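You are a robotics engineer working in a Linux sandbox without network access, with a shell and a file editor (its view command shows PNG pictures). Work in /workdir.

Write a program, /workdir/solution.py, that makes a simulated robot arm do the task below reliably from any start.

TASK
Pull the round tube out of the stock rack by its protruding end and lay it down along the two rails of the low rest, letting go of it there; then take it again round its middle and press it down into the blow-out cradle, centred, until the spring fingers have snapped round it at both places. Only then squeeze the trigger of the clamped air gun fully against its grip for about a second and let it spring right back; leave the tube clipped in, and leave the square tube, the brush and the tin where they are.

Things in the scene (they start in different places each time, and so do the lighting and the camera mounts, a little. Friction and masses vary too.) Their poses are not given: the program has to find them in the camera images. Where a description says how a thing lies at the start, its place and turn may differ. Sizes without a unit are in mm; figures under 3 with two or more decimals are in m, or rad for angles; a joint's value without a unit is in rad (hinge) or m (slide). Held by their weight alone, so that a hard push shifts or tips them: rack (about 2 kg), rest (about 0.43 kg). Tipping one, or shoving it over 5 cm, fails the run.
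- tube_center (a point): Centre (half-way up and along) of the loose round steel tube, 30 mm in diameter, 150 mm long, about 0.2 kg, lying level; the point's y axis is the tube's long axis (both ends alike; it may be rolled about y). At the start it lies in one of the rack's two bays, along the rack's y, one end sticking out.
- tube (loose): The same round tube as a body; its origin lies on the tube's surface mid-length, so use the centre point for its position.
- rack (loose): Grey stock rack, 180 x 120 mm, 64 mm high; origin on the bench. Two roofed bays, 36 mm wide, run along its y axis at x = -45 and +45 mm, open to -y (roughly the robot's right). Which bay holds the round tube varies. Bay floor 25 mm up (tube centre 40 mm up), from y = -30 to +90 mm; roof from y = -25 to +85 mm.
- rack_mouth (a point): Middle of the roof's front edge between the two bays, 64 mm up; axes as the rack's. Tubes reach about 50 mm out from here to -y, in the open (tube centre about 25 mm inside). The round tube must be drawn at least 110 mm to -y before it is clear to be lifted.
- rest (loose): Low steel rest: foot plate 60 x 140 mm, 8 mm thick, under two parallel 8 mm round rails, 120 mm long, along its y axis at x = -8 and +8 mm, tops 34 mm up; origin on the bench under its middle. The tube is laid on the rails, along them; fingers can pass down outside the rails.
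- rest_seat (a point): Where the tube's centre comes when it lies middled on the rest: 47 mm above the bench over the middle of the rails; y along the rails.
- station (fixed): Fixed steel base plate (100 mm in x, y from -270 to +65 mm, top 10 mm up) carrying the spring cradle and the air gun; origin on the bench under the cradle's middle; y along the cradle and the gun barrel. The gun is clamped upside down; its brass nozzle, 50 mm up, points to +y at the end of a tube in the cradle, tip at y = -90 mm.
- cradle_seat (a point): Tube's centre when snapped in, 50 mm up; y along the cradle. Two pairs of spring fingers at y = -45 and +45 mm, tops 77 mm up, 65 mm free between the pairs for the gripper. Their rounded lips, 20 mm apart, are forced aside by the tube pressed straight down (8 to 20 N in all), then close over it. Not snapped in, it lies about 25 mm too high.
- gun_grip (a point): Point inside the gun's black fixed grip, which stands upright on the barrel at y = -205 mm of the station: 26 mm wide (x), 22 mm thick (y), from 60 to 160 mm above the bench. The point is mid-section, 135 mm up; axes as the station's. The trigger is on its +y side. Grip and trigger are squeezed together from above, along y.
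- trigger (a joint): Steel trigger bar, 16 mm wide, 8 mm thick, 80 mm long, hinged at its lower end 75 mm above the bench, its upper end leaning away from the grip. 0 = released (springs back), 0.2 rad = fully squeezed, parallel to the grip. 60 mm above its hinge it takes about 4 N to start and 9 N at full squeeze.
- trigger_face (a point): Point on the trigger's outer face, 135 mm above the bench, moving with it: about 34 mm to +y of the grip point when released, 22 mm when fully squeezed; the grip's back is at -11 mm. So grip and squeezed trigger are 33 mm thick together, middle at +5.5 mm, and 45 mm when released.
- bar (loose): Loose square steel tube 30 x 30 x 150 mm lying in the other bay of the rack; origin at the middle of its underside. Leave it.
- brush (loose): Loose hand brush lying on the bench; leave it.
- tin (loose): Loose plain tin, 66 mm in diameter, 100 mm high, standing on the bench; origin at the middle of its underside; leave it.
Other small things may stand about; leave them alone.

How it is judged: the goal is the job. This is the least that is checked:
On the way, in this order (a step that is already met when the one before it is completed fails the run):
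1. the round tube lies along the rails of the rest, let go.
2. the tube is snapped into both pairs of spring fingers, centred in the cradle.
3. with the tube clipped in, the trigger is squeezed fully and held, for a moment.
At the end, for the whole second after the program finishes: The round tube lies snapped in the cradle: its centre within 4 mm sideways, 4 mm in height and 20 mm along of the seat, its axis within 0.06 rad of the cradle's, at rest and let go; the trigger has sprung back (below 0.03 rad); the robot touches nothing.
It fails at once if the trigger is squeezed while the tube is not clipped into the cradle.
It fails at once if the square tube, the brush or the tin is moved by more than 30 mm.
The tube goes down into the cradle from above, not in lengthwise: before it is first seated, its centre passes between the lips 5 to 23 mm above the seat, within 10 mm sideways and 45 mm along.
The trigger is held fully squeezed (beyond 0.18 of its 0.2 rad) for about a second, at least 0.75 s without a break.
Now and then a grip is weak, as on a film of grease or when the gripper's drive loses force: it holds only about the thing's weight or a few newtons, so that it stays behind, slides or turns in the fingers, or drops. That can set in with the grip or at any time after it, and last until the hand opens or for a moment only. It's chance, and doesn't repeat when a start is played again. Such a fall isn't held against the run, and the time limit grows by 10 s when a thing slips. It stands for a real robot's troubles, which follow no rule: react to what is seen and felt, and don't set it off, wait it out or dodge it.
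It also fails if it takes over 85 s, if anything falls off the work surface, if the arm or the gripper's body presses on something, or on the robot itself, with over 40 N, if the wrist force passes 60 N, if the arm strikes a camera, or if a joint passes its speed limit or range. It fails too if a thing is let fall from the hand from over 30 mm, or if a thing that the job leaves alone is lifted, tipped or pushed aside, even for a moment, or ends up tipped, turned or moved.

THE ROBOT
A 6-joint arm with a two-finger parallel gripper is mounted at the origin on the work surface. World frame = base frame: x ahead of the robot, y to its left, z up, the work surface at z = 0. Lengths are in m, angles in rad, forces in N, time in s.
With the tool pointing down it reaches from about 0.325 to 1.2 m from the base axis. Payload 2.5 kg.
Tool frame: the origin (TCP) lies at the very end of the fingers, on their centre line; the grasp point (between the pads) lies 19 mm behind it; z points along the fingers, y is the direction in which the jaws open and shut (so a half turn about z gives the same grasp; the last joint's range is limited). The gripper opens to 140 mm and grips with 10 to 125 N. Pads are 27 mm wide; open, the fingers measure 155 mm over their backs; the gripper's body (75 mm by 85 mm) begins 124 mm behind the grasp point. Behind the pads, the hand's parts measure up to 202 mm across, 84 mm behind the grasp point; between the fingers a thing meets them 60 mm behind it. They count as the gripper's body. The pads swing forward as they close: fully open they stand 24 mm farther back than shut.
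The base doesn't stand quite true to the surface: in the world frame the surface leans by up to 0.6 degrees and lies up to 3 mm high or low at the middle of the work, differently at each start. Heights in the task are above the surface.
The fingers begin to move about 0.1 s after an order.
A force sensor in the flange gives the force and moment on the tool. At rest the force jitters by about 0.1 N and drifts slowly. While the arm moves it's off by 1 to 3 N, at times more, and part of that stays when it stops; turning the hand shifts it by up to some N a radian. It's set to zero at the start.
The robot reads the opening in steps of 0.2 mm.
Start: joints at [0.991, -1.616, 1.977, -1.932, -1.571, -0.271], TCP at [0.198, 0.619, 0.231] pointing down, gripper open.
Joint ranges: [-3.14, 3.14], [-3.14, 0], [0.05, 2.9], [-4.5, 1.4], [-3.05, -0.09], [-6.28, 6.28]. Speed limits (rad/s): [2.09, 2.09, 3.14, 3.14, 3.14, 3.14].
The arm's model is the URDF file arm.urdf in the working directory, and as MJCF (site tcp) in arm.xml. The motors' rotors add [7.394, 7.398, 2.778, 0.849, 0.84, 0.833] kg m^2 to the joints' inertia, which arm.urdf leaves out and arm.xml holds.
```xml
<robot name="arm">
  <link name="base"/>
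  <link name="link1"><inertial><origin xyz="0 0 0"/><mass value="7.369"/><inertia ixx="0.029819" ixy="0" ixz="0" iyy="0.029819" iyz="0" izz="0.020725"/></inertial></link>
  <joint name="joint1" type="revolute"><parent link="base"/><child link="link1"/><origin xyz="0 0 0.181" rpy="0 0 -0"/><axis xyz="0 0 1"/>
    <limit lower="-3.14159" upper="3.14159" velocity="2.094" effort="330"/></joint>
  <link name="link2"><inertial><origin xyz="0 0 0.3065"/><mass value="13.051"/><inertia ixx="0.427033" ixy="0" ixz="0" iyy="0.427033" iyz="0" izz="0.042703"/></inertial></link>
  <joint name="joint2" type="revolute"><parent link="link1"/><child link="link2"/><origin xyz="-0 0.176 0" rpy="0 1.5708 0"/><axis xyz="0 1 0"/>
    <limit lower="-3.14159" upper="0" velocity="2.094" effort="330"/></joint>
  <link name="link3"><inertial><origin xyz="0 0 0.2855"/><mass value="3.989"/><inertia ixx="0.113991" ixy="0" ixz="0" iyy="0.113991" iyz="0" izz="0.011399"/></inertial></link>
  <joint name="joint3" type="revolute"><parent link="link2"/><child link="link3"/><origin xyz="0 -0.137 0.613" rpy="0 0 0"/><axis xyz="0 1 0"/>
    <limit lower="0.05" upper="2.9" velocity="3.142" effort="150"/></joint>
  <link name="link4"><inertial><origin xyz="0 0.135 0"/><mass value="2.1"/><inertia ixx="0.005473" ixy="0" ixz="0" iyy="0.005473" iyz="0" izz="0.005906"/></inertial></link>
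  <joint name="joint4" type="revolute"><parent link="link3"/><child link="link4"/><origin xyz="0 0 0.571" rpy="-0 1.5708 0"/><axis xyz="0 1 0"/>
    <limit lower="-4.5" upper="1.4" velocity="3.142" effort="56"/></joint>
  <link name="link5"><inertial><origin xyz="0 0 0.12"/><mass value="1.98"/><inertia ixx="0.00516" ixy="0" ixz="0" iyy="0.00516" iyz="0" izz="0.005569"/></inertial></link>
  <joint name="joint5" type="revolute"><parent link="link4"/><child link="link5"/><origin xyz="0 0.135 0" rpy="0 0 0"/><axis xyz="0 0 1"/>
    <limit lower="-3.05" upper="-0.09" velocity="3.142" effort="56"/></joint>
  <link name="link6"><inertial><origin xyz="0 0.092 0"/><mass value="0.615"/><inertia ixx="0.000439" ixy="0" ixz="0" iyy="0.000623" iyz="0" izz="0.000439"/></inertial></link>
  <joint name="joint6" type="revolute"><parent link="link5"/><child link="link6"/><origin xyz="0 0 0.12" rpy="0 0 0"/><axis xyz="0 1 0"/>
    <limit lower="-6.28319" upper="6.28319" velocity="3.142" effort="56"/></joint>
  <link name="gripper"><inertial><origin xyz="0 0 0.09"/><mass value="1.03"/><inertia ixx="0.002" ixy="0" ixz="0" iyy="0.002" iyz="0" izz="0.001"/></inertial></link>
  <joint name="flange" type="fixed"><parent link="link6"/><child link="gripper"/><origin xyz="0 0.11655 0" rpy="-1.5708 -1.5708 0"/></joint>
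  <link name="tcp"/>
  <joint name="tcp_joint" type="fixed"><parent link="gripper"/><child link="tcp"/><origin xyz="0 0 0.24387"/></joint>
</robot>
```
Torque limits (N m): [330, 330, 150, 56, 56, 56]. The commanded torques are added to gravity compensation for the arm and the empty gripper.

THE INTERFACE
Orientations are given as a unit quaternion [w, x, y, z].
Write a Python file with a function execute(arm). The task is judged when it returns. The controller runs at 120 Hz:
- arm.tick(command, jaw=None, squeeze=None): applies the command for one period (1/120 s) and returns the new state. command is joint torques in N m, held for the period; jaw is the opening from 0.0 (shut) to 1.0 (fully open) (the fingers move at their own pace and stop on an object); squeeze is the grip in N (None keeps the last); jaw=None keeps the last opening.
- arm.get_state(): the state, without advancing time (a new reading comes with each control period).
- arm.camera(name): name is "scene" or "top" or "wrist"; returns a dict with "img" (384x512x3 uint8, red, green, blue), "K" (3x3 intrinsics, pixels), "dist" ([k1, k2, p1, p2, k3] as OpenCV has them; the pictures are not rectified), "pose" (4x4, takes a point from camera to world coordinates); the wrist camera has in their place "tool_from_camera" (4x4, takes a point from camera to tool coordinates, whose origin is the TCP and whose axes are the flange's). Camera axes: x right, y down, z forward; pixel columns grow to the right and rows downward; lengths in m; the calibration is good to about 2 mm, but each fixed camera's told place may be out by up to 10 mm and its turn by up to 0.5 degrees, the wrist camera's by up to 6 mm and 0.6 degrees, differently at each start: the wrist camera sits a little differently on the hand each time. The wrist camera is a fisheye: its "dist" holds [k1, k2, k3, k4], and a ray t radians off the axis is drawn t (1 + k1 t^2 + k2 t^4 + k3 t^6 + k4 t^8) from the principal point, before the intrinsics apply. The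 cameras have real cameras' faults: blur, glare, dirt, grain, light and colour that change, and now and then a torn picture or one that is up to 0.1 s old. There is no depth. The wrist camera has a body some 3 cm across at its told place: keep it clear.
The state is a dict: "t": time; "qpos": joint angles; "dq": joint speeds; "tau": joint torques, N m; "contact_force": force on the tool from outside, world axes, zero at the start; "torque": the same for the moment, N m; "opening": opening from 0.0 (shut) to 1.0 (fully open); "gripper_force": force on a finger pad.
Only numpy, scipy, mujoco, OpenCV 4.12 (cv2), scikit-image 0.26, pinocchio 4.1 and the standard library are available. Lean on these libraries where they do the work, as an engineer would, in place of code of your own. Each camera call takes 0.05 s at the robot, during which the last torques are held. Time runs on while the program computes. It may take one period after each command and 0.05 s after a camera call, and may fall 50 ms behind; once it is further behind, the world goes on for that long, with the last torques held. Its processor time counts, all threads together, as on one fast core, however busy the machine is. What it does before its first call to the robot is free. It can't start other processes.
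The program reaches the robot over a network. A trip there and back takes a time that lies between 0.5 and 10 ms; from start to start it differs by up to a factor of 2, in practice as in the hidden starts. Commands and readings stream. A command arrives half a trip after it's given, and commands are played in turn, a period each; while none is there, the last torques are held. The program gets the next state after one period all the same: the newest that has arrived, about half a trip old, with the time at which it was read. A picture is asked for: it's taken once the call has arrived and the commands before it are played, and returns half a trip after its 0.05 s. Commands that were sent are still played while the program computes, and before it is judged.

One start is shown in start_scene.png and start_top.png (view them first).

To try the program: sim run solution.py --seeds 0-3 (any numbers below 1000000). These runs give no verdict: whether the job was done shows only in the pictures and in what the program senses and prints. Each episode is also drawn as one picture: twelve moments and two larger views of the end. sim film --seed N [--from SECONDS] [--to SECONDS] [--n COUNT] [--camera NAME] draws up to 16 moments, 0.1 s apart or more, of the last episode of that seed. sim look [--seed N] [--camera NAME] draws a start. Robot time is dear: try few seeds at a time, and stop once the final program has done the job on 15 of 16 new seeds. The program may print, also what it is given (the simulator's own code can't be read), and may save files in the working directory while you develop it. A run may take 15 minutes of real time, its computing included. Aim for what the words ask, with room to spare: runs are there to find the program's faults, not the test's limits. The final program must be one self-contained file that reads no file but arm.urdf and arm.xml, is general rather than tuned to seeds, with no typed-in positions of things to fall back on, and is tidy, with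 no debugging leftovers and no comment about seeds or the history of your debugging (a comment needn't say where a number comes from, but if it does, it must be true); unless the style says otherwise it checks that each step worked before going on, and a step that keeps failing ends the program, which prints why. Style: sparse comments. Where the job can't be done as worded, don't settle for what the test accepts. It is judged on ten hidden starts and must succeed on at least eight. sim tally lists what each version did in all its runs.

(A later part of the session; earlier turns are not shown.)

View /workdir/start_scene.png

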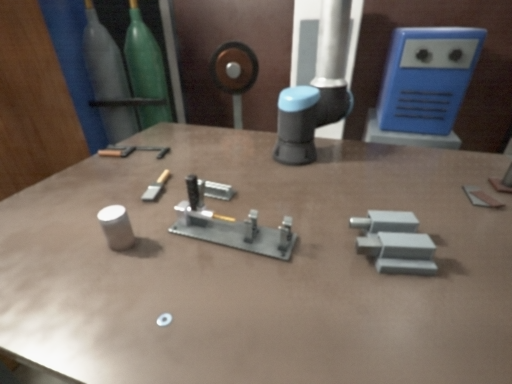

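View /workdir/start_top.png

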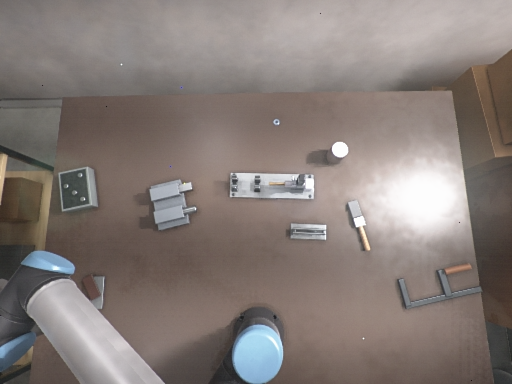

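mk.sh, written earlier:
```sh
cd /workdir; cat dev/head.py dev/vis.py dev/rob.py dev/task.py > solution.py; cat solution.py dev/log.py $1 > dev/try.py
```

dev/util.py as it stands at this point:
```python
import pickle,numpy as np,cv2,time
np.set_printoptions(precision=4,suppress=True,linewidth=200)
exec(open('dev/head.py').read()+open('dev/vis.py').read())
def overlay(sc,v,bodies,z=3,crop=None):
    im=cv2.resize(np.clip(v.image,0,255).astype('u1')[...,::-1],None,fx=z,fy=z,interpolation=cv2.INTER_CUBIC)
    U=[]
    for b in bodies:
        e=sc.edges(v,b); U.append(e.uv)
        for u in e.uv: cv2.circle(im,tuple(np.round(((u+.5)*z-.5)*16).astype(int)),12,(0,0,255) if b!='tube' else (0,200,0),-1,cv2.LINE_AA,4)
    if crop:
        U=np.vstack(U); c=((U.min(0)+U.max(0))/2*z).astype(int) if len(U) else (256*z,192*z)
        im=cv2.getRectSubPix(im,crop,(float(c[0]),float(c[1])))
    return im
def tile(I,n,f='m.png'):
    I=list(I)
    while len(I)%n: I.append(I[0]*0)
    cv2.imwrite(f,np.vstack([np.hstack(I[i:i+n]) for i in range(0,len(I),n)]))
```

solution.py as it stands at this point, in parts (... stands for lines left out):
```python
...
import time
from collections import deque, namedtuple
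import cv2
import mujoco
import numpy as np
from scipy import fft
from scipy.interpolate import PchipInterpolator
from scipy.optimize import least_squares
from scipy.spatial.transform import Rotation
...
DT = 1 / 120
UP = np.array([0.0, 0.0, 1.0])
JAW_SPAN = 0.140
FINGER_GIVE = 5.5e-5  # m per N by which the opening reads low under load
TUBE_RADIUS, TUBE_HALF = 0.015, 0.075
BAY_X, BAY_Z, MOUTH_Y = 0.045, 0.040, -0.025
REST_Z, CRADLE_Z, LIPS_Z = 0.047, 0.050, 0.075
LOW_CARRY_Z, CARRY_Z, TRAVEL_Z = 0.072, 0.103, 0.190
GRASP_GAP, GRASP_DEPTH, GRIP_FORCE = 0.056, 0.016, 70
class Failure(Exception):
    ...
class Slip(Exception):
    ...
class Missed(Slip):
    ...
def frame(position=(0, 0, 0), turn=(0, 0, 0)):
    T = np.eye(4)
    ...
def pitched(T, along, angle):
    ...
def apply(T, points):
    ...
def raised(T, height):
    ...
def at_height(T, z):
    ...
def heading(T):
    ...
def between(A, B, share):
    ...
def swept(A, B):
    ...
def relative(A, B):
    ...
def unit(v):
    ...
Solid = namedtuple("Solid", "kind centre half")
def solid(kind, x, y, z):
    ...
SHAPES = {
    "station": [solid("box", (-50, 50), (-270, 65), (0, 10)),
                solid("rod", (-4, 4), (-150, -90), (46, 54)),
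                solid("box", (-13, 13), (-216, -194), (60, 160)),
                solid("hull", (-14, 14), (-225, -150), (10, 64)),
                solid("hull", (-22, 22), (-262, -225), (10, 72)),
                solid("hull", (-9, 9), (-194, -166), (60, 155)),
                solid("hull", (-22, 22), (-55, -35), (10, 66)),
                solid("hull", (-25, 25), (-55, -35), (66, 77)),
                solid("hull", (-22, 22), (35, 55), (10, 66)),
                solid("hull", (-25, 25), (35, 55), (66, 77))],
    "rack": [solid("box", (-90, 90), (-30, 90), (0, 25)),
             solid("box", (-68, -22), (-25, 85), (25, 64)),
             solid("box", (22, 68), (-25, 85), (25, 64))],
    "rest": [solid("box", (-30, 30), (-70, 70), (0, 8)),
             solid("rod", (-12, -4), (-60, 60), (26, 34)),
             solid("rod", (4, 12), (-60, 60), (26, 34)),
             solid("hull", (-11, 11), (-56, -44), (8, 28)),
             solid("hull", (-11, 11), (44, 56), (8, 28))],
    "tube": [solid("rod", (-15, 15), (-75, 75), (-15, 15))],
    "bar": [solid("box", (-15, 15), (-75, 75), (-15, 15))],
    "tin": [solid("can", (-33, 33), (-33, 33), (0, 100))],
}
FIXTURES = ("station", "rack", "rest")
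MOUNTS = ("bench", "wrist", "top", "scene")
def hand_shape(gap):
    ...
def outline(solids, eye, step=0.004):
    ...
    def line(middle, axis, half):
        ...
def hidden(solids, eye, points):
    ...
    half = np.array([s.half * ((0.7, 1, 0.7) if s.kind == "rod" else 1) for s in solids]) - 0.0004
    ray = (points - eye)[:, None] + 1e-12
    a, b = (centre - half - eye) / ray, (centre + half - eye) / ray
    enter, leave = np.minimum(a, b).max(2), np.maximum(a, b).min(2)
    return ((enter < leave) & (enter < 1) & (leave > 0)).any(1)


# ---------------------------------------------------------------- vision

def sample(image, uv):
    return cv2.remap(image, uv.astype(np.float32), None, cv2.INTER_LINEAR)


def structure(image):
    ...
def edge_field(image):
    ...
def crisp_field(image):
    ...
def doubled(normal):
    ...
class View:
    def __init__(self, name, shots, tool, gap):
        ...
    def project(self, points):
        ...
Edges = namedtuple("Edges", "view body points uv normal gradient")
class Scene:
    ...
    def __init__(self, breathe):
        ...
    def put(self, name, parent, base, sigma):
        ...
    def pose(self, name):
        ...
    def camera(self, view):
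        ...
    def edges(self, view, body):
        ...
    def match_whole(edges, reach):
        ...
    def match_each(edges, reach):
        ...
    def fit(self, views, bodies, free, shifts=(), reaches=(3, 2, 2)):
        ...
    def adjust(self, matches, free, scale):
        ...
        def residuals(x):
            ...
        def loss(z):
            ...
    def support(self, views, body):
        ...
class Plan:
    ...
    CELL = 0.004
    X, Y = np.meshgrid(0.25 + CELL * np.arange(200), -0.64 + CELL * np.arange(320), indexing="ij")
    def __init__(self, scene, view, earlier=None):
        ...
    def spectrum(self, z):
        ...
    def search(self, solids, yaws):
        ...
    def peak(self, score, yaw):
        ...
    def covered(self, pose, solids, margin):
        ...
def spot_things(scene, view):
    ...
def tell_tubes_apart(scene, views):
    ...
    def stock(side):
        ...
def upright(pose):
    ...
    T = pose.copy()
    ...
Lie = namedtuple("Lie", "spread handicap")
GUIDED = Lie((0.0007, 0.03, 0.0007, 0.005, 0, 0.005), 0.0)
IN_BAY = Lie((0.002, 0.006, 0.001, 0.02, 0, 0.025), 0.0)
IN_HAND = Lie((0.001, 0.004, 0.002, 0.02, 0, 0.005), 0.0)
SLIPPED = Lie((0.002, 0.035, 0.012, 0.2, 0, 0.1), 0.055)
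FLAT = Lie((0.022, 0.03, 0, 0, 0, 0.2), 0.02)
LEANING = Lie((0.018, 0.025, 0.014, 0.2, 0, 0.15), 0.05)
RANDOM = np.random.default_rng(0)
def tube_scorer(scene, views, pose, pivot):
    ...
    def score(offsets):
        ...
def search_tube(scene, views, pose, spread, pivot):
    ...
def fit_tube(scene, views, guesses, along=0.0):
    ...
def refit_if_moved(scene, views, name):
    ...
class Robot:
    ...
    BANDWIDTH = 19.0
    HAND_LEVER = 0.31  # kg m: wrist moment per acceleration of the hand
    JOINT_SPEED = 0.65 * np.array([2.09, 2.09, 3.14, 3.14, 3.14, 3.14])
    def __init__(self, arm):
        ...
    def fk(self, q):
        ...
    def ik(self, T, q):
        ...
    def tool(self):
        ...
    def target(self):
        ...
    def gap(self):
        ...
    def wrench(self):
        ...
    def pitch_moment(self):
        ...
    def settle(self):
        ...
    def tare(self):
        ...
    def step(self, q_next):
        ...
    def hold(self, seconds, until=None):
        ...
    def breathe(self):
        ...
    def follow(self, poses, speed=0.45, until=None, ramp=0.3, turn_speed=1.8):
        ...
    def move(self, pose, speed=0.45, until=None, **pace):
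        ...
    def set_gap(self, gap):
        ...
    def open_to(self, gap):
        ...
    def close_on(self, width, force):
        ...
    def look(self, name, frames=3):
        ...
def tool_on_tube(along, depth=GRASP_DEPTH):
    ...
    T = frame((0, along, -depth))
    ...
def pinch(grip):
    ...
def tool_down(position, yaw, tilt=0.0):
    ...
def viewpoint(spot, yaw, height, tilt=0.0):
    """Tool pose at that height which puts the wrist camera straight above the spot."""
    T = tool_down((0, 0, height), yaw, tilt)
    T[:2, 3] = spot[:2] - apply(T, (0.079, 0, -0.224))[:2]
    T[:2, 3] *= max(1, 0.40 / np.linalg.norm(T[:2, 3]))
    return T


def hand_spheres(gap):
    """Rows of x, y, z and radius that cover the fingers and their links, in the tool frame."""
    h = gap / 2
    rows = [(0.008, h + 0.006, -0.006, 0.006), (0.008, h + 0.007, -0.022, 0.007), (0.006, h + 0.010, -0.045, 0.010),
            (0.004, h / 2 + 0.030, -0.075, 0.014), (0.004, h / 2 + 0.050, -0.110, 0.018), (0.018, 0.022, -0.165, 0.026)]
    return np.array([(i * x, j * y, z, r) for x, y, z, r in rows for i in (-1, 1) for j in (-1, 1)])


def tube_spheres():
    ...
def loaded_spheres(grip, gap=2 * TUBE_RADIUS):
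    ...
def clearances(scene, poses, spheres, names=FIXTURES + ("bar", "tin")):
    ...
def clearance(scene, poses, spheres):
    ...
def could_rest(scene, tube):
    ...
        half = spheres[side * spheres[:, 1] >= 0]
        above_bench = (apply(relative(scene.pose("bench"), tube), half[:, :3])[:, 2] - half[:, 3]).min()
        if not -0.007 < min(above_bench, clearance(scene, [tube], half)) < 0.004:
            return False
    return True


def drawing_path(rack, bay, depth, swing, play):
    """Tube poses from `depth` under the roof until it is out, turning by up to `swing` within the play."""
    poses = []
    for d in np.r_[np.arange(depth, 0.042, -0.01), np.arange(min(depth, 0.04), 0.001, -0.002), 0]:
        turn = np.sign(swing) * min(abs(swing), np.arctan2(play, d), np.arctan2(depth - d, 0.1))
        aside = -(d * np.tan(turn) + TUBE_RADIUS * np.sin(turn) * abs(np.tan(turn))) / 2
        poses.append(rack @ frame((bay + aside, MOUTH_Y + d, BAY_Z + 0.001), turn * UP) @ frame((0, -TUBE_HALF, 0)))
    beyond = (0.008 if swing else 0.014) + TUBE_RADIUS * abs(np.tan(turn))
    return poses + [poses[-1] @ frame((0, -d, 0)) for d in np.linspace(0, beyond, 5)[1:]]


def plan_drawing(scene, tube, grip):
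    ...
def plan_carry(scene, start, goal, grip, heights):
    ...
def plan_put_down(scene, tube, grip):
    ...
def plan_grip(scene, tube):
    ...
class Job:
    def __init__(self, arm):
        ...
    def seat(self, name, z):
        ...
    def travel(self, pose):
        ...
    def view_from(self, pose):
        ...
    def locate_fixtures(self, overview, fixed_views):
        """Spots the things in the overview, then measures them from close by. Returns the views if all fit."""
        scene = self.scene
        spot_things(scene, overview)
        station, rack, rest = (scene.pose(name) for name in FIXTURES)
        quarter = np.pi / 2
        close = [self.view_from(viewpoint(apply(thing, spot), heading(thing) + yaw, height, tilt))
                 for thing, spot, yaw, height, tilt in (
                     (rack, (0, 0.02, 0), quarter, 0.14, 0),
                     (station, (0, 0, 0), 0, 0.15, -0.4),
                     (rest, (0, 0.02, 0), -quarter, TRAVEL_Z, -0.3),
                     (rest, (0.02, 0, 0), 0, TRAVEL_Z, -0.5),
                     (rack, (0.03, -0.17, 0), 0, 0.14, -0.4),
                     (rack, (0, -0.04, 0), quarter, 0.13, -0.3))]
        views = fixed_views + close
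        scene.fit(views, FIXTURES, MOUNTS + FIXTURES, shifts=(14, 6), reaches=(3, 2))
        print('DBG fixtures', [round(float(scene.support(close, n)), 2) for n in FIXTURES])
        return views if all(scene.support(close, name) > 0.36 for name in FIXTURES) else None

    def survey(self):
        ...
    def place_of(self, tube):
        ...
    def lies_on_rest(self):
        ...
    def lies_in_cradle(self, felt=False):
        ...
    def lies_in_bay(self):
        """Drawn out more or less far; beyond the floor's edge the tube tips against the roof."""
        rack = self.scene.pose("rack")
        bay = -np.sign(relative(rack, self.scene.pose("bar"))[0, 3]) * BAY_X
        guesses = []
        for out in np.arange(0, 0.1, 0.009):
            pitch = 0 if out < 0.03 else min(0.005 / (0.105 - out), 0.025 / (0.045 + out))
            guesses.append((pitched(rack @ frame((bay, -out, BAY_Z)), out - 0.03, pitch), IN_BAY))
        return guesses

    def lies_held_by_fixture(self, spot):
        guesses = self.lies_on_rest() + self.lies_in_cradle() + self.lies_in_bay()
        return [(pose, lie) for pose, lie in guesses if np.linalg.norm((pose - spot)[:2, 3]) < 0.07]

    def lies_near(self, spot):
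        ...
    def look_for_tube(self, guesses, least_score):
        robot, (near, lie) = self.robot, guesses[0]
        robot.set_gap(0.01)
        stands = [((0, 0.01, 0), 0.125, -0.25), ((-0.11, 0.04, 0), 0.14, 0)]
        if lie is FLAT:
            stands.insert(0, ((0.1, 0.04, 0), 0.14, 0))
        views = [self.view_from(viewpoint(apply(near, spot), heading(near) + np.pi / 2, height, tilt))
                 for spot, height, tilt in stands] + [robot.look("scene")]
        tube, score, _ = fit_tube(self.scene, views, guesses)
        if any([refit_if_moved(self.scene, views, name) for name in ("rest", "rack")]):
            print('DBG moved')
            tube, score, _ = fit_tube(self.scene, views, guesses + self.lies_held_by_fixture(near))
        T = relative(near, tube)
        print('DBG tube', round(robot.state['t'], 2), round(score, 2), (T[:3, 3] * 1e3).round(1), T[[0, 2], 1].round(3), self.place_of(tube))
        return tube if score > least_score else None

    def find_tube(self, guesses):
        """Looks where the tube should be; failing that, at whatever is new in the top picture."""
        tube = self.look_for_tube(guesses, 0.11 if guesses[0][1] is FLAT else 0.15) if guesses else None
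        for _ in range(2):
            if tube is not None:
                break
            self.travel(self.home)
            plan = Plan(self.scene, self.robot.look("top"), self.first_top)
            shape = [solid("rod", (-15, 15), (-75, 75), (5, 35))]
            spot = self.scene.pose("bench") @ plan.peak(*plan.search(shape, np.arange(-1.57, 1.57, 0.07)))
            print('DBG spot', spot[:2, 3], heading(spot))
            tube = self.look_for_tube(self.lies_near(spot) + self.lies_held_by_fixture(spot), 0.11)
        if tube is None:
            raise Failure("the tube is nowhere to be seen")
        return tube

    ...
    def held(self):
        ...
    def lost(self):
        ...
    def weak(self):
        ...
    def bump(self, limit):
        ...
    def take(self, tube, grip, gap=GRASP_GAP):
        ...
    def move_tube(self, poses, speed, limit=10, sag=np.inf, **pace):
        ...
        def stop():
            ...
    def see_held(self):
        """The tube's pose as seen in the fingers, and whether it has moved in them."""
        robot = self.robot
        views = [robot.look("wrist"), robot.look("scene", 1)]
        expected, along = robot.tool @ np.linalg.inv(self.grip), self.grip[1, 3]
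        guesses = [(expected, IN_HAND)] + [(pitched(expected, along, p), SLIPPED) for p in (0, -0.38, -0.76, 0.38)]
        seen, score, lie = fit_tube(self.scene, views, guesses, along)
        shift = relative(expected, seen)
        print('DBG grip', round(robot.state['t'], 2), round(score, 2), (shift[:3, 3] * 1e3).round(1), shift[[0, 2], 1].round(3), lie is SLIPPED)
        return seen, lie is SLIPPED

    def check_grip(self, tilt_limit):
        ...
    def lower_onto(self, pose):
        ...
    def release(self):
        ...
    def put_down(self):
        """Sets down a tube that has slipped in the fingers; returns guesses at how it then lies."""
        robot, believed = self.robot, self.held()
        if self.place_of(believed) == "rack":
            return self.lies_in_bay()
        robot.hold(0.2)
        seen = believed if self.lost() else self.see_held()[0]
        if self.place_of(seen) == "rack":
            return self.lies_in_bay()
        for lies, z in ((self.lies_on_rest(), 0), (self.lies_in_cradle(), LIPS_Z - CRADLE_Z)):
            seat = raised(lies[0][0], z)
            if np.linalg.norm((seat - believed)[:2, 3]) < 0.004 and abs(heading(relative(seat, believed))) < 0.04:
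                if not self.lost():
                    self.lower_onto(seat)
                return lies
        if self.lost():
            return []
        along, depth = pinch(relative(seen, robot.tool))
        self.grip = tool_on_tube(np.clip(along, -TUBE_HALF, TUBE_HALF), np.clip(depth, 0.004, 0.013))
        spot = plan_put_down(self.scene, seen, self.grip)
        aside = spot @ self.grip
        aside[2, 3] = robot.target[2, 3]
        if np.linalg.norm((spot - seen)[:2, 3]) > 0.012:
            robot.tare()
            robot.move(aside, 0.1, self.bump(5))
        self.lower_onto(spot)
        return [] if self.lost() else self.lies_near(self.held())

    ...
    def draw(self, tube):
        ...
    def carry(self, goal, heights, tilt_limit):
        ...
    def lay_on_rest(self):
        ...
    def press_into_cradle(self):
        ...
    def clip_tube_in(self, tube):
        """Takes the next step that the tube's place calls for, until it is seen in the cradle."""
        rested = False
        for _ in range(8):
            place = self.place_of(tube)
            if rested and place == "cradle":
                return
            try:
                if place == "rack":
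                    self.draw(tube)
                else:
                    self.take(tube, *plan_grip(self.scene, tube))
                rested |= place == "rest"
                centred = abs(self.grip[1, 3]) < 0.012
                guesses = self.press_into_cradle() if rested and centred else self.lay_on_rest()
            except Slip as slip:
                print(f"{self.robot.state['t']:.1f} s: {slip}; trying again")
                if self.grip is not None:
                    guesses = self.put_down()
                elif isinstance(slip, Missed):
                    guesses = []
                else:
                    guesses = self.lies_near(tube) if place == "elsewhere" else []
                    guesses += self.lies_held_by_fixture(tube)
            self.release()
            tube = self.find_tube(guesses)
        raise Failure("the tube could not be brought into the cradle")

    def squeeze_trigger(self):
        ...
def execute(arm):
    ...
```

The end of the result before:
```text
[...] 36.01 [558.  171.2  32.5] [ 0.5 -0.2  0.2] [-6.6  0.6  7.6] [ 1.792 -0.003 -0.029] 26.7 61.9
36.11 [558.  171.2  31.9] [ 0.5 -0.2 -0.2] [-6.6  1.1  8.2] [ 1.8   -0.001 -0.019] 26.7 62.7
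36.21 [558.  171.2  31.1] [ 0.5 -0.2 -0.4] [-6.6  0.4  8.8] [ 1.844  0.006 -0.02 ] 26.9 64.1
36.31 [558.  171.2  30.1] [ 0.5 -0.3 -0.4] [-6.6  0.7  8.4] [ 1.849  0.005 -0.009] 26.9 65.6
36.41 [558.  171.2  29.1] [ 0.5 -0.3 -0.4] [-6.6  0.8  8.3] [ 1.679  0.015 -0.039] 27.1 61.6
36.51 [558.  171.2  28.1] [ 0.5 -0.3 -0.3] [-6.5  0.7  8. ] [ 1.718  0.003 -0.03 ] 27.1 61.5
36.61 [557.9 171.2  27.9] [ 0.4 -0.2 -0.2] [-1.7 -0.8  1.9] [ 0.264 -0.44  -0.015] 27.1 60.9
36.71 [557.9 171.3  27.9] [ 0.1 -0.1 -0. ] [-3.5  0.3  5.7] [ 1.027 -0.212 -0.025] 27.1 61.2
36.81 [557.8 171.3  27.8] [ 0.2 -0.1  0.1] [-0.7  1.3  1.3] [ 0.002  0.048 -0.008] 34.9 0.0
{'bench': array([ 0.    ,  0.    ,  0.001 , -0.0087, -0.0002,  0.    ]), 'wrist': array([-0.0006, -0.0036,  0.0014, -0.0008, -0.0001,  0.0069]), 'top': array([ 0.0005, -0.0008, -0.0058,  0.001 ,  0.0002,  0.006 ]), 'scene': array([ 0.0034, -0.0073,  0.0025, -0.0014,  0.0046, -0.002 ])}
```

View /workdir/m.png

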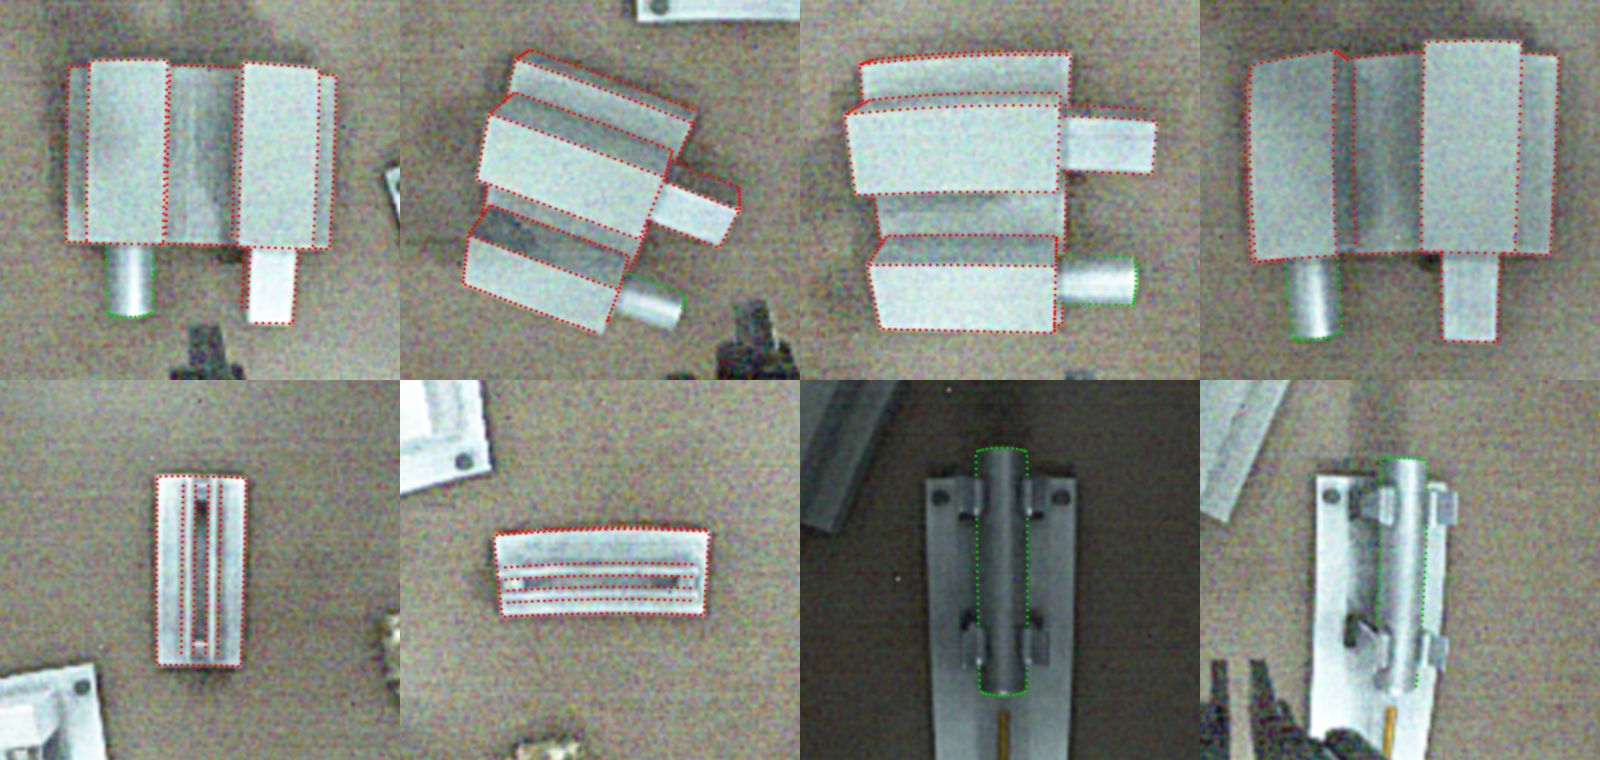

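```bash
cd /workdir; python - <<'E'
s=open('dev/task.py').read()
s=s.replace("scene.support(close, name) > 0.36","scene.support(close, name) > 0.28")
s=s.replace("self.look_for_tube(guesses, 0.11 if guesses[0][1] is FLAT else 0.15) if guesses else None","self.look_for_tube(guesses, 0.11 if guesses[0][1] is FLAT else 0.14) if guesses else None")
s=s.replace('''        guesses = self.lies_on_rest() + self.lies_in_cradle() + self.lies_in_bay()
        return [(pose, lie) for pose, lie in guesses if np.linalg.norm((pose - spot)[:2, 3]) < 0.07]
''','''        guesses = []
        for lies in (self.lies_on_rest(), self.lies_in_cradle(), self.lies_in_bay()):
            if min(np.linalg.norm((pose - spot)[:2, 3]) for pose, _ in lies) < 0.06:
                guesses += lies
        return guesses
''')
s=s.replace("return [] if self.lost() else self.lies_near(self.held())","return [] if self.lost() else self.lies_near(self.held()) + self.lies_held_by_fixture(self.held())")
# clearance helpers go before the vision code that uses them
a=s.index('def hand_spheres'); b=s.index('def drawing_path')
block=s[a:b]; s=s[:a]+s[b:]
v=open('dev/vis.py').read()
v=v.replace('# ---------------------------------------------------------------- vision',block+'# ---------------------------------------------------------------- vision')
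open('dev/vis.py','w').write(v); open('dev/task.py','w').write(s)
E
sh dev/mk.sh; cp solution.py dev/debug_solution.py; python - <<'E'
import re
s=open('/workdir/solution.py').read()
s=''.join(l for l in s.splitlines(True) if 'DBG' not in l)
s=s.replace("        T = relative(near, tube)\n","").replace("        shift = relative(expected, seen)\n","")
open('/workdir/solution.py','w').write(s)
E
cat solution.py | sed -n 1,560p
```

```bash
cd /workdir; sleep 1; sed -n '560,$p' solution.py | head -420
```

```bash
cd /workdir; sleep 1; sed -n '980,$p' solution.py
```

```text
"""Rack -> rest -> blow-out cradle -> air gun.

Things are found by fitting box-and-cylinder models to picture edges. The same fit
corrects the camera mounts and the lean of the bench. Contacts are made by force.
"""
import time
from collections import deque, namedtuple

import cv2
import mujoco
import numpy as np
from scipy import fft
from scipy.interpolate import PchipInterpolator
from scipy.optimize import least_squares
from scipy.spatial.transform import Rotation

cv2.setNumThreads(0)

DT = 1 / 120
UP = np.array([0.0, 0.0, 1.0])
JAW_SPAN = 0.140
FINGER_GIVE = 5.5e-5  # m per N by which the opening reads low under load
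TUBE_RADIUS, TUBE_HALF = 0.015, 0.075
BAY_X, BAY_Z, MOUTH_Y = 0.045, 0.040, -0.025
REST_Z, CRADLE_Z, LIPS_Z = 0.047, 0.050, 0.075
LOW_CARRY_Z, CARRY_Z, TRAVEL_Z = 0.072, 0.103, 0.190
GRASP_GAP, GRASP_DEPTH, GRIP_FORCE = 0.056, 0.016, 70


class Failure(Exception):
    pass


class Slip(Exception):
    pass


class Missed(Slip):
    pass


def frame(position=(0, 0, 0), turn=(0, 0, 0)):
    T = np.eye(4)
    T[:3, :3] = cv2.Rodrigues(np.array(turn, float))[0]
    T[:3, 3] = position
    return T


def pitched(T, along, angle):
    """T turned about its own x axis through the point `along` its y axis."""
    return T @ frame((0, along, 0), (angle, 0, 0)) @ frame((0, -along, 0))


def apply(T, points):
    return np.asarray(points) @ T[:3, :3].T + T[:3, 3]


def raised(T, height):
    return frame(height * UP) @ T


def at_height(T, z):
    return raised(T, z - T[2, 3])


def heading(T):
    return np.arctan2(T[1, 0], T[0, 0])


def between(A, B, share):
    turn = Rotation.from_matrix(A[:3, :3].T @ B[:3, :3]).as_rotvec()
    return frame(share * (B - A)[:3, 3]) @ A @ frame(turn=share * turn)


def swept(A, B):
    """Poses from A to B on an arc that keeps its distance from the base."""
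    poses = []
    for share in np.linspace(0, 1, 25):
        T = between(A, B, share)
        T[:2, 3] = unit(T[:2, 3]) * ((1 - share) * np.linalg.norm(A[:2, 3]) + share * np.linalg.norm(B[:2, 3]))
        poses.append(T)
    return poses


def relative(A, B):
    return np.linalg.solve(A, B)


def unit(v):
    return v / (np.linalg.norm(v, axis=-1, keepdims=True) + 1e-12)


# ---------------------------------------------------------------- shapes

Solid = namedtuple("Solid", "kind centre half")


def solid(kind, x, y, z):
    """From extents in mm. A "rod" is a cylinder along y, a "can" an upright one; a "hull" has no edges."""
    extent = np.array([x, y, z]) / 1000
    return Solid(kind, extent.mean(1), np.ptp(extent, axis=1) / 2)


SHAPES = {
    "station": [solid("box", (-50, 50), (-270, 65), (0, 10)),
                solid("rod", (-4, 4), (-150, -90), (46, 54)),
                solid("box", (-13, 13), (-216, -194), (60, 160)),
                solid("hull", (-14, 14), (-225, -150), (10, 64)),
                solid("hull", (-22, 22), (-262, -225), (10, 72)),
                solid("hull", (-9, 9), (-194, -166), (60, 155)),
                solid("hull", (-22, 22), (-55, -35), (10, 66)),
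                solid("hull", (-25, 25), (-55, -35), (66, 77)),
                solid("hull", (-22, 22), (35, 55), (10, 66)),
                solid("hull", (-25, 25), (35, 55), (66, 77))],
    "rack": [solid("box", (-90, 90), (-30, 90), (0, 25)),
             solid("box", (-68, -22), (-25, 85), (25, 64)),
             solid("box", (22, 68), (-25, 85), (25, 64))],
    "rest": [solid("box", (-30, 30), (-70, 70), (0, 8)),
             solid("rod", (-12, -4), (-60, 60), (26, 34)),
             solid("rod", (4, 12), (-60, 60), (26, 34)),
             solid("hull", (-11, 11), (-56, -44), (8, 28)),
             solid("hull", (-11, 11), (44, 56), (8, 28))],
    "tube": [solid("rod", (-15, 15), (-75, 75), (-15, 15))],
    "bar": [solid("box", (-15, 15), (-75, 75), (-15, 15))],
    "tin": [solid("can", (-33, 33), (-33, 33), (0, 100))],
}
FIXTURES = ("station", "rack", "rest")
MOUNTS = ("bench", "wrist", "top", "scene")


def hand_shape(gap):
    """Boxes round the fingers, links and body, in the tool frame."""
    h = gap * 500
    return [solid("hull", (-19, 19), (-h - 20, h + 20), (-55, 6)),
            solid("hull", (-24, 24), (-h / 2 - 52, h / 2 + 52), (-85, -45)),
            solid("hull", (-26, 26), (-h / 2 - 76, h / 2 + 76), (-150, -75)),
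            solid("hull", (-46, 46), (-52, 52), (-330, -135))]


def outline(solids, eye, step=0.004):
    """Points and tangents of the edges that the solids could show to the eye."""
    points, tangents = [], []

    def line(middle, axis, half):
        n = max(int(2 * half / step), 2)
        direction = np.eye(3)[axis]
        points.append(middle + np.outer(np.linspace(-1, 1, n) * (half - 0.002), direction))
        tangents.append(np.tile(direction, (n, 1)))

    for kind, centre, half in solids:
        to_eye = eye - centre
        if kind == "box":
            for axis in range(3):
                for signs in ((1, 1), (1, -1), (-1, 1), (-1, -1)):
                    corner = np.insert(signs, axis, 0)
                    if np.any((corner * to_eye > half) & (corner != 0)):
                        line(centre + corner * half, axis, half[axis])
        elif kind == "can":
            a = np.arange(0, 2 * np.pi, 0.12)
            points.append(centre + half * np.c_[np.cos(a), np.sin(a), 0 * a + 1])
            tangents.append(np.c_[-np.sin(a), np.cos(a), 0 * a])
        elif kind == "rod":
            radius = half[0]
            facing = np.arctan2(to_eye[2], to_eye[0])
            spread = np.arccos(min(radius / np.hypot(to_eye[0], to_eye[2]), 1))
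            for a in (facing - spread, facing + spread):
                line(centre + radius * np.array([np.cos(a), 0, np.sin(a)]), 1, half[1])
            for end in (-1, 1) if radius > 0.01 else ():
                span = np.pi if end * to_eye[1] > half[1] else spread
                a = facing + np.arange(-span + 0.1, span, 0.2)
                points.append(centre + np.c_[radius * np.cos(a), 0 * a + end * half[1], radius * np.sin(a)])
                tangents.append(np.c_[-np.sin(a), 0 * a, np.cos(a)])
    return np.vstack(points), np.vstack(tangents)


def hidden(solids, eye, points):
    centre = np.array([s.centre for s in solids])
    half = np.array([s.half * ((0.7, 1, 0.7) if s.kind == "rod" else 1) for s in solids]) - 0.0004
    ray = (points - eye)[:, None] + 1e-12
    a, b = (centre - half - eye) / ray, (centre + half - eye) / ray
    enter, leave = np.minimum(a, b).max(2), np.maximum(a, b).min(2)
    return ((enter < leave) & (enter < 1) & (leave > 0)).any(1)


def hand_spheres(gap):
    """Rows of x, y, z and radius that cover the fingers and their links, in the tool frame."""
    h = gap / 2
    rows = [(0.008, h + 0.006, -0.006, 0.006), (0.008, h + 0.007, -0.022, 0.007), (0.006, h + 0.010, -0.045, 0.010),
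            (0.004, h / 2 + 0.030, -0.075, 0.014), (0.004, h / 2 + 0.050, -0.110, 0.018), (0.018, 0.022, -0.165, 0.026)]
    return np.array([(i * x, j * y, z, r) for x, y, z, r in rows for i in (-1, 1) for j in (-1, 1)])


def tube_spheres():
    body = [(0, y, 0, TUBE_RADIUS) for y in np.linspace(-0.06, 0.06, 9)]
    a = np.arange(12) * np.pi / 6
    rims = [np.c_[TUBE_RADIUS * np.cos(a), 0 * a + y, TUBE_RADIUS * np.sin(a), 0 * a] for y in (-TUBE_HALF, TUBE_HALF)]
    return np.vstack([body, *rims])


def loaded_spheres(grip, gap=2 * TUBE_RADIUS):
    """The tube and the hand round it, in the tube's frame."""
    hand = hand_spheres(gap)
    hand[:, :3] = apply(grip, hand[:, :3])
    return np.vstack([hand, tube_spheres()])


def clearances(scene, poses, spheres, names=FIXTURES + ("bar", "tin")):
    """For each pose, the least distance between the spheres and the named things."""
    points = np.array([apply(T, spheres[:, :3]) for T in poses])
    least = np.full(len(poses), np.inf)
    for name in set(names) & set(scene.base):
        local = apply(np.linalg.inv(scene.pose(name)), points)
        for _, centre, half in SHAPES[name]:
            over = abs(local - centre) - half
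            distance = np.linalg.norm(np.maximum(over, 0), axis=2) + np.minimum(over.max(2), 0)
            least = np.minimum(least, (distance - spheres[:, 3]).min(1))
    scene.breathe()
    return least


def clearance(scene, poses, spheres):
    return clearances(scene, poses, spheres).min()


def could_rest(scene, tube):
    """Whether both halves of the tube touch something, and neither is inside anything."""
    spheres = tube_spheres()
    for side in (-1, 1):
        half = spheres[side * spheres[:, 1] >= 0]
        above_bench = (apply(relative(scene.pose("bench"), tube), half[:, :3])[:, 2] - half[:, 3]).min()
        if not -0.007 < min(above_bench, clearance(scene, [tube], half)) < 0.004:
            return False
    return True


# ---------------------------------------------------------------- vision

def sample(image, uv):
    return cv2.remap(image, uv.astype(np.float32), None, cv2.INTER_LINEAR)


def structure(image):
    """Edge direction as a doubled-angle vector, and its length: the squared gradient."""
    gx, gy = (cv2.Sobel(image, cv2.CV_32F, i, 1 - i, scale=1 / 8) for i in (1, 0))
    xx, yy, xy = (cv2.transform(a * b, np.full((1, 3), 1 / 3)) for a, b in ((gx, gx), (gy, gy), (gx, gy)))
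    return np.dstack([xx - yy, 2 * xy]), xx + yy


def edge_field(image):
    """Edge directions, with all clear edges counting alike."""
    direction, energy = structure(image)
    return direction / (energy + 9 + 4 * np.median(energy[::4, ::4]))[..., None]


def crisp_field(image):
    """Edge directions of sharp steps only, which tells a shiny tube's outline from its shading."""
    direction, energy = (cv2.GaussianBlur(a, (0, 0), 0.5) for a in structure(image))
    slope = np.sqrt(energy)
    ridge = np.maximum(slope - cv2.GaussianBlur(slope, (0, 0), 1.3), 0) / (slope + 1 + np.median(slope[::4, ::4]))
    return direction * (2.5 * ridge / (energy + 1e-3))[..., None]


def doubled(normal):
    return np.c_[normal[:, 0] ** 2 - normal[:, 1] ** 2, 2 * normal[:, 0] * normal[:, 1]]


class View:
    def __init__(self, name, shots, tool, gap):
        shot = shots[0]
        self.name, self.tool, self.gap = name, tool, gap
        self.K, self.dist = np.array(shot["K"]), np.array(shot["dist"])
        self.told = tool @ shot["tool_from_camera"] if name == "wrist" else np.array(shot["pose"])
        images = [s["img"] for s in shots]
        median = sum(i.astype(np.float32) for i in images)
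        if len(images) == 3:
            median -= np.maximum.reduce(images).astype(np.float32) + np.minimum.reduce(images)
        self.image = cv2.GaussianBlur(median, (0, 0), 0.6)
        self.field, self.crisp = edge_field(self.image), crisp_field(self.image)

    def project(self, points):
        """Pixels of points in camera coordinates, and their derivatives by the points."""
        zero = np.zeros(3)
        points = np.ascontiguousarray(points)[None]
        if self.name == "wrist":
            uv, J = cv2.fisheye.projectPoints(points, zero, zero, self.K, self.dist)
            J = J[:, 11:14]
        else:
            uv, J = cv2.projectPoints(points, zero, zero, self.K, self.dist)
            J = J[:, 3:6]
        return uv.reshape(-1, 2), J.reshape(-1, 2, 3)


Edges = namedtuple("Edges", "view body points uv normal gradient")


class Scene:
    """Poses of the things, the bench and the camera mounts, each a base frame plus an offset."""

    def __init__(self, breathe):
        self.breathe = breathe
        self.parent, self.base, self.offset, self.sigma = {}, {}, {}, {}
        self.put("bench", None, np.eye(4), (0, 0, 0.006, 0.006, 0.006, 0))
        self.put("wrist", None, np.eye(4), [0.003] * 3 + [0.006] * 3)
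        for name in ("top", "scene"):
            self.put(name, None, np.eye(4), [0.006] * 3 + [0.006] * 3)

    def put(self, name, parent, base, sigma):
        self.parent[name], self.base[name] = parent, base
        self.offset[name], self.sigma[name] = np.zeros(6), np.array(sigma, float)

    def pose(self, name):
        if name is None:
            return np.eye(4)
        offset = self.offset[name]
        return self.pose(self.parent[name]) @ self.base[name] @ frame(offset[:3], offset[3:])

    def camera(self, view):
        return view.told @ self.pose(view.name)

    def edges(self, view, body):
        camera, pose = self.camera(view), self.pose(body)
        eye = camera[:3, 3]
        points, tangents = outline(SHAPES[body], apply(np.linalg.inv(pose), eye))
        to_camera = relative(camera, pose)
        seen = apply(to_camera, points)
        uv, J = view.project(seen)
        keep = (unit(seen)[:, 2] > 0.4) & np.all((uv > 8) & (uv < (504, 376)), axis=1)
        screens = [(SHAPES[n], self.pose(n)) for n in SHAPES if n in self.base]
        for solids, T in screens + [(hand_shape(view.gap), view.tool)]:
            keep &= ~hidden(solids, apply(np.linalg.inv(T), eye), apply(relative(T, pose), points))
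        along = np.einsum("nij,nj->ni", J, tangents @ to_camera[:3, :3].T)
        keep &= np.linalg.norm(along, axis=1) > 0.35 * np.linalg.norm(J, axis=2).mean(1)
        normal = unit(along[:, ::-1] * (1, -1))
        gradient = np.einsum("ni,nij->nj", normal, J)
        self.breathe()
        return Edges(view, body, points[keep], uv[keep], normal[keep], gradient[keep])

    @staticmethod
    def match_whole(edges, reach):
        """Edge displacements from the best common shift of the outline."""
        shifts = np.mgrid[-reach:reach + 1, -reach:reach + 1].reshape(2, -1).T
        field = sample(edges.view.field, edges.uv[::2, None] + shifts)
        score = np.einsum("nsc,nc->s", field, doubled(edges.normal[::2])) / len(field)
        best = np.argmax(score - 0.08 * (shifts ** 2).sum(1) / reach ** 2)
        return edges.normal @ shifts[best], np.full(len(edges.uv), max(score[best], 0))

    @staticmethod
    def match_each(edges, reach):
        """Displacement of each point to the best edge along its normal, and a weight."""
        steps = np.arange(-reach - 1, reach + 1.1, 0.5)
        across = edges.uv[:, None] + steps[:, None] * edges.normal[:, None]
        along = edges.normal[:, None, ::-1] * (1, -1)
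        profile = sum(sample(edges.view.image, across + k * along) for k in (-1, 0, 1)) / 3
        slope = np.linalg.norm(profile[:, 2:] - profile[:, :-2], axis=2)
        left, middle, right = slope[:, :-2], slope[:, 1:-1], slope[:, 2:]
        steps = steps[2:-2]
        merit = middle * (middle >= left) * (middle > right) * np.exp(-0.5 * (steps / reach) ** 2)
        best = np.arange(len(merit)), merit.argmax(1)
        bend = np.minimum(left[best] - 2 * middle[best] + right[best], -1e-6)
        found = steps[best[1]] + np.clip(0.25 * (left[best] - right[best]) / bend, -0.25, 0.25)
        field = sample(edges.view.field, (edges.uv + found[:, None] * edges.normal)[None])[0]
        weight = np.clip((field * doubled(edges.normal)).sum(1), 0, 1)
        return found, weight * (merit[best] > 0)

    def fit(self, views, bodies, free, shifts=(), reaches=(3, 2, 2)):
        for match, reach in [(self.match_whole, r) for r in shifts] + [(self.match_each, r) for r in reaches]:
            found = [self.edges(view, body) for view in views for body in bodies]
            matches = [(e, *match(e, reach)) for e in found if len(e.uv) > 12]
            if matches:
                self.adjust(matches, free, max(0.25 * min(reach, 6), 0.5))

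    def adjust(self, matches, free, scale):
        slots = [(n, i) for n in free for i in np.flatnonzero(self.sigma[n])]
        sigma = np.array([self.sigma[n][i] for n, i in slots])

        def residuals(x):
            for (n, i), value in zip(slots, x * sigma):
                self.offset[n][i] = value
            poses = {n: self.pose(n) for n in self.base}
            out = [x]
            for e, found, weight in matches:
                seen = apply(relative(e.view.told @ poses[e.view.name], poses[e.body]), e.points)
                trust = 1 if e.view.name == "wrist" else 0.6
                out.append(trust * weight * (np.einsum("ni,ni->n", e.gradient, seen) - found) / scale)
            self.breathe()
            return np.concatenate(out)

        def loss(z):
            rho = np.array([np.log1p(z), 1 / (1 + z), 0 * z]) * 0.15
            rho[:, :len(slots)] = z[:len(slots)], np.ones(len(slots)), np.zeros(len(slots))
            return rho

        start = np.array([self.offset[n][i] for n, i in slots]) / sigma
        residuals(least_squares(residuals, start, loss=loss, max_nfev=5, ftol=1e-3, x_scale=10.0).x)

    def support(self, views, body):
        """Mean agreement (up to 1) of the body's outline with the pictures."""
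        agreement = [np.zeros(10)]
        for view in views:
            edges = self.edges(view, body)
            if len(edges.uv):
                found, weight = self.match_each(edges, 2)
                agreement.append(weight * np.exp(-0.5 * (found / 0.8) ** 2))
        return np.concatenate(agreement).mean()


class Plan:
    """A picture laid flat over the reachable bench, for searching it with outlines.

    Edges that an `earlier` picture from the same camera already shows are discounted.
    """
    CELL = 0.004
    X, Y = np.meshgrid(0.25 + CELL * np.arange(200), -0.64 + CELL * np.arange(320), indexing="ij")

    def __init__(self, scene, view, earlier=None):
        self.scene, self.view, self.spectra = scene, view, {}
        self.earlier = earlier

    def spectrum(self, z):
        if z not in self.spectra:
            grid = np.dstack([self.X, self.Y, 0 * self.X + z])[::8, ::8]
            seen = apply(relative(self.scene.camera(self.view), self.scene.pose("bench")), grid)
            coarse = self.view.project(seen.reshape(-1, 3))[0].reshape(*grid.shape[:2], 2)
            cells = np.dstack(np.meshgrid(np.arange(320), np.arange(200))) / 8
            uv = sample(coarse, np.minimum(cells, (39, 24)))
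            field = edge_field(sample(self.view.image, uv))
            if self.earlier:
                field -= edge_field(sample(self.earlier.image, uv))
            field = cv2.GaussianBlur(field, (0, 0), 0.6)
            self.spectra[z] = fft.fft2(field[..., 0] + 1j * field[..., 1])
            self.scene.breathe()
        return self.spectra[z]

    def search(self, solids, yaws):
        """For each place, the best agreement with the solids' outline from above, and its yaw."""
        eye = 100 * UP
        points, tangents = outline(solids, eye)
        keep = ~hidden(solids, eye - (0.3, 0.3, 0), points) & ~hidden(solids, eye + (0.3, 0.3, 0), points)
        points, tangents = points[keep & (tangents[:, 2] == 0)], tangents[keep & (tangents[:, 2] == 0)]
        levels = np.round(points[:, 2], 2)
        best, best_yaw = np.zeros(self.X.shape, np.float32), np.zeros(self.X.shape)
        for yaw in yaws:
            turn = frame(turn=yaw * UP)
            cells = np.round(apply(turn, points)[:, :2] / self.CELL).astype(int)
            t = apply(turn, tangents)
            direction = (t[:, 0] - 1j * t[:, 1]) ** 2
            product = 0
            for z in np.unique(levels):
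                template = np.zeros(self.X.shape, np.complex64)
                np.add.at(template, tuple(cells[levels == z].T), direction[levels == z])
                product = product + self.spectrum(z) * fft.fft2(template).conj()
            score = fft.ifft2(product).real / len(points)
            best_yaw[score > best] = yaw
            np.maximum(best, score, out=best)
            self.scene.breathe()
        return best, best_yaw

    def peak(self, score, yaw):
        cell = np.unravel_index(score.argmax(), score.shape)
        return frame((self.X[cell], self.Y[cell], 0), yaw[cell] * UP)

    def covered(self, pose, solids, margin):
        local = apply(np.linalg.inv(pose), np.dstack([self.X, self.Y, 0 * self.X]))[..., :2]
        return np.any([np.all(abs(local - s.centre[:2]) < s.half[:2] + margin, axis=2) for s in solids], axis=0)


def spot_things(scene, view):
    plan = Plan(scene, view)
    taken = np.zeros(plan.X.shape, bool)
    stubs = [solid("box", (x - 15, x + 15), (-75, -25), (25, 50)) for x in (-45, 45)]
    for name in FIXTURES + ("tin",):
        yaws = [0.0] if name == "tin" else np.arange(-0.96, 0.97, 0.04)
        scores, turns = plan.search(SHAPES[name] + (stubs if name == "rack" else []), yaws)
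        pose = plan.peak(scores * ~taken, turns)
        scene.put(name, "bench", pose, (0.03, 0.03, 0, 0, 0, 0.1))
        taken |= plan.covered(pose, SHAPES[name][:1], 0.025)


def tell_tubes_apart(scene, views):
    """Puts the tube and the bar into their bays; returns by how much that fits better than the swap."""
    def stock(side):
        for name, x in (("tube", side * BAY_X), ("bar", -side * BAY_X)):
            scene.put(name, "rack", frame((x, 0, BAY_Z)), (0.001, 0.008, 0, 0, 0, 0.005))
        scene.fit(views, ("tube", "bar"), ("tube", "bar"), reaches=(4, 2, 2))
        return scene.support(views, "tube") + scene.support(views, "bar")

    left, right = stock(-1), stock(1)
    if left > right:
        stock(-1)
    return abs(left - right)


def upright(pose):
    """The same tube pose with its y towards world +y and its x level."""
    axis = pose[:3, 1] * (1 if pose[1, 1] >= 0 else -1)
    across = unit(np.cross(axis, UP))
    T = pose.copy()
    T[:3, :3] = np.c_[across, axis, np.cross(across, axis)]
    return T


# How a tube may lie: how far it may be from the guess (along and about its axes), and a handicap for that freedom.
Lie = namedtuple("Lie", "spread handicap")
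GUIDED = Lie((0.0007, 0.03, 0.0007, 0.005, 0, 0.005), 0.0)
IN_BAY = Lie((0.002, 0.006, 0.001, 0.02, 0, 0.025), 0.0)
IN_HAND = Lie((0.001, 0.004, 0.002, 0.02, 0, 0.005), 0.0)
SLIPPED = Lie((0.002, 0.035, 0.012, 0.2, 0, 0.1), 0.055)
FLAT = Lie((0.022, 0.03, 0, 0, 0, 0.2), 0.02)
LEANING = Lie((0.018, 0.025, 0.014, 0.2, 0, 0.15), 0.05)
RANDOM = np.random.default_rng(0)


def tube_scorer(scene, views, pose, pivot):
    """A function that scores many small offsets of the tube, taken about the pivot, against the pictures."""
    scene.put("tube", None, pose, np.zeros(6))
    parts, count = [], 10
    for view in views:
        edges = scene.edges(view, "tube")
        if len(edges.uv) > 4:
            T = relative(scene.camera(view), pose)
            J = view.project(apply(T, edges.points))[1] @ T[:3, :3]
            motion = np.concatenate([J, np.cross(edges.points[:, None] - pivot, J)], axis=2).reshape(-1, 6)
            parts.append([view.crisp] + [a.astype(np.float32) for a in (edges.uv, motion.T, doubled(edges.normal))])
            count += len(edges.uv)

    def score(offsets):
        total = np.zeros(len(offsets))
        for crisp, uv, motion, direction in parts:
            moved = uv + (offsets.astype(np.float32) @ motion).reshape(len(offsets), -1, 2)
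            total += sample(crisp, moved).reshape(len(offsets), -1) @ direction.ravel()
            scene.breathe()
        return total / count

    return score


def search_tube(scene, views, pose, spread, pivot):
    """Random search, narrowing round the best samples."""
    fine = np.minimum(spread, (0.0012, 0.012, 0.002, 0.025, 0, 0.015))
    count = int(np.clip(np.prod((spread + 1e-9) / (fine + 1e-9)), 200, 3000))
    for bounds in (spread, np.minimum(spread / 4, fine)):
        score = tube_scorer(scene, views, pose, pivot)
        offsets = RANDOM.uniform(-1, 1, (count, 6)) * bounds
        for scale in (1, 0.5, 0.25):
            best = offsets[np.argsort(-score(offsets))[:count // 100 + 5]]
            near = np.repeat(best, 20, axis=0)
            offsets = np.vstack([best, np.clip(near + RANDOM.normal(size=near.shape) * fine * scale, -bounds, bounds)])
        scores = score(offsets)
        offset = offsets[scores.argmax()]
        pose = pose @ frame(pivot + offset[:3], offset[3:]) @ frame(-pivot)
        count = 200
    return pose, scores.max()


def fit_tube(scene, views, guesses, along=0.0):
    """The best tube pose near any of the (pose, lie) guesses, its score and its lie."""
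    results = []
    for guess, lie in guesses:
        pose, score = search_tube(scene, views, guess, np.array(lie.spread), np.array([0, along, 0]))
        pose = upright(pose)
```

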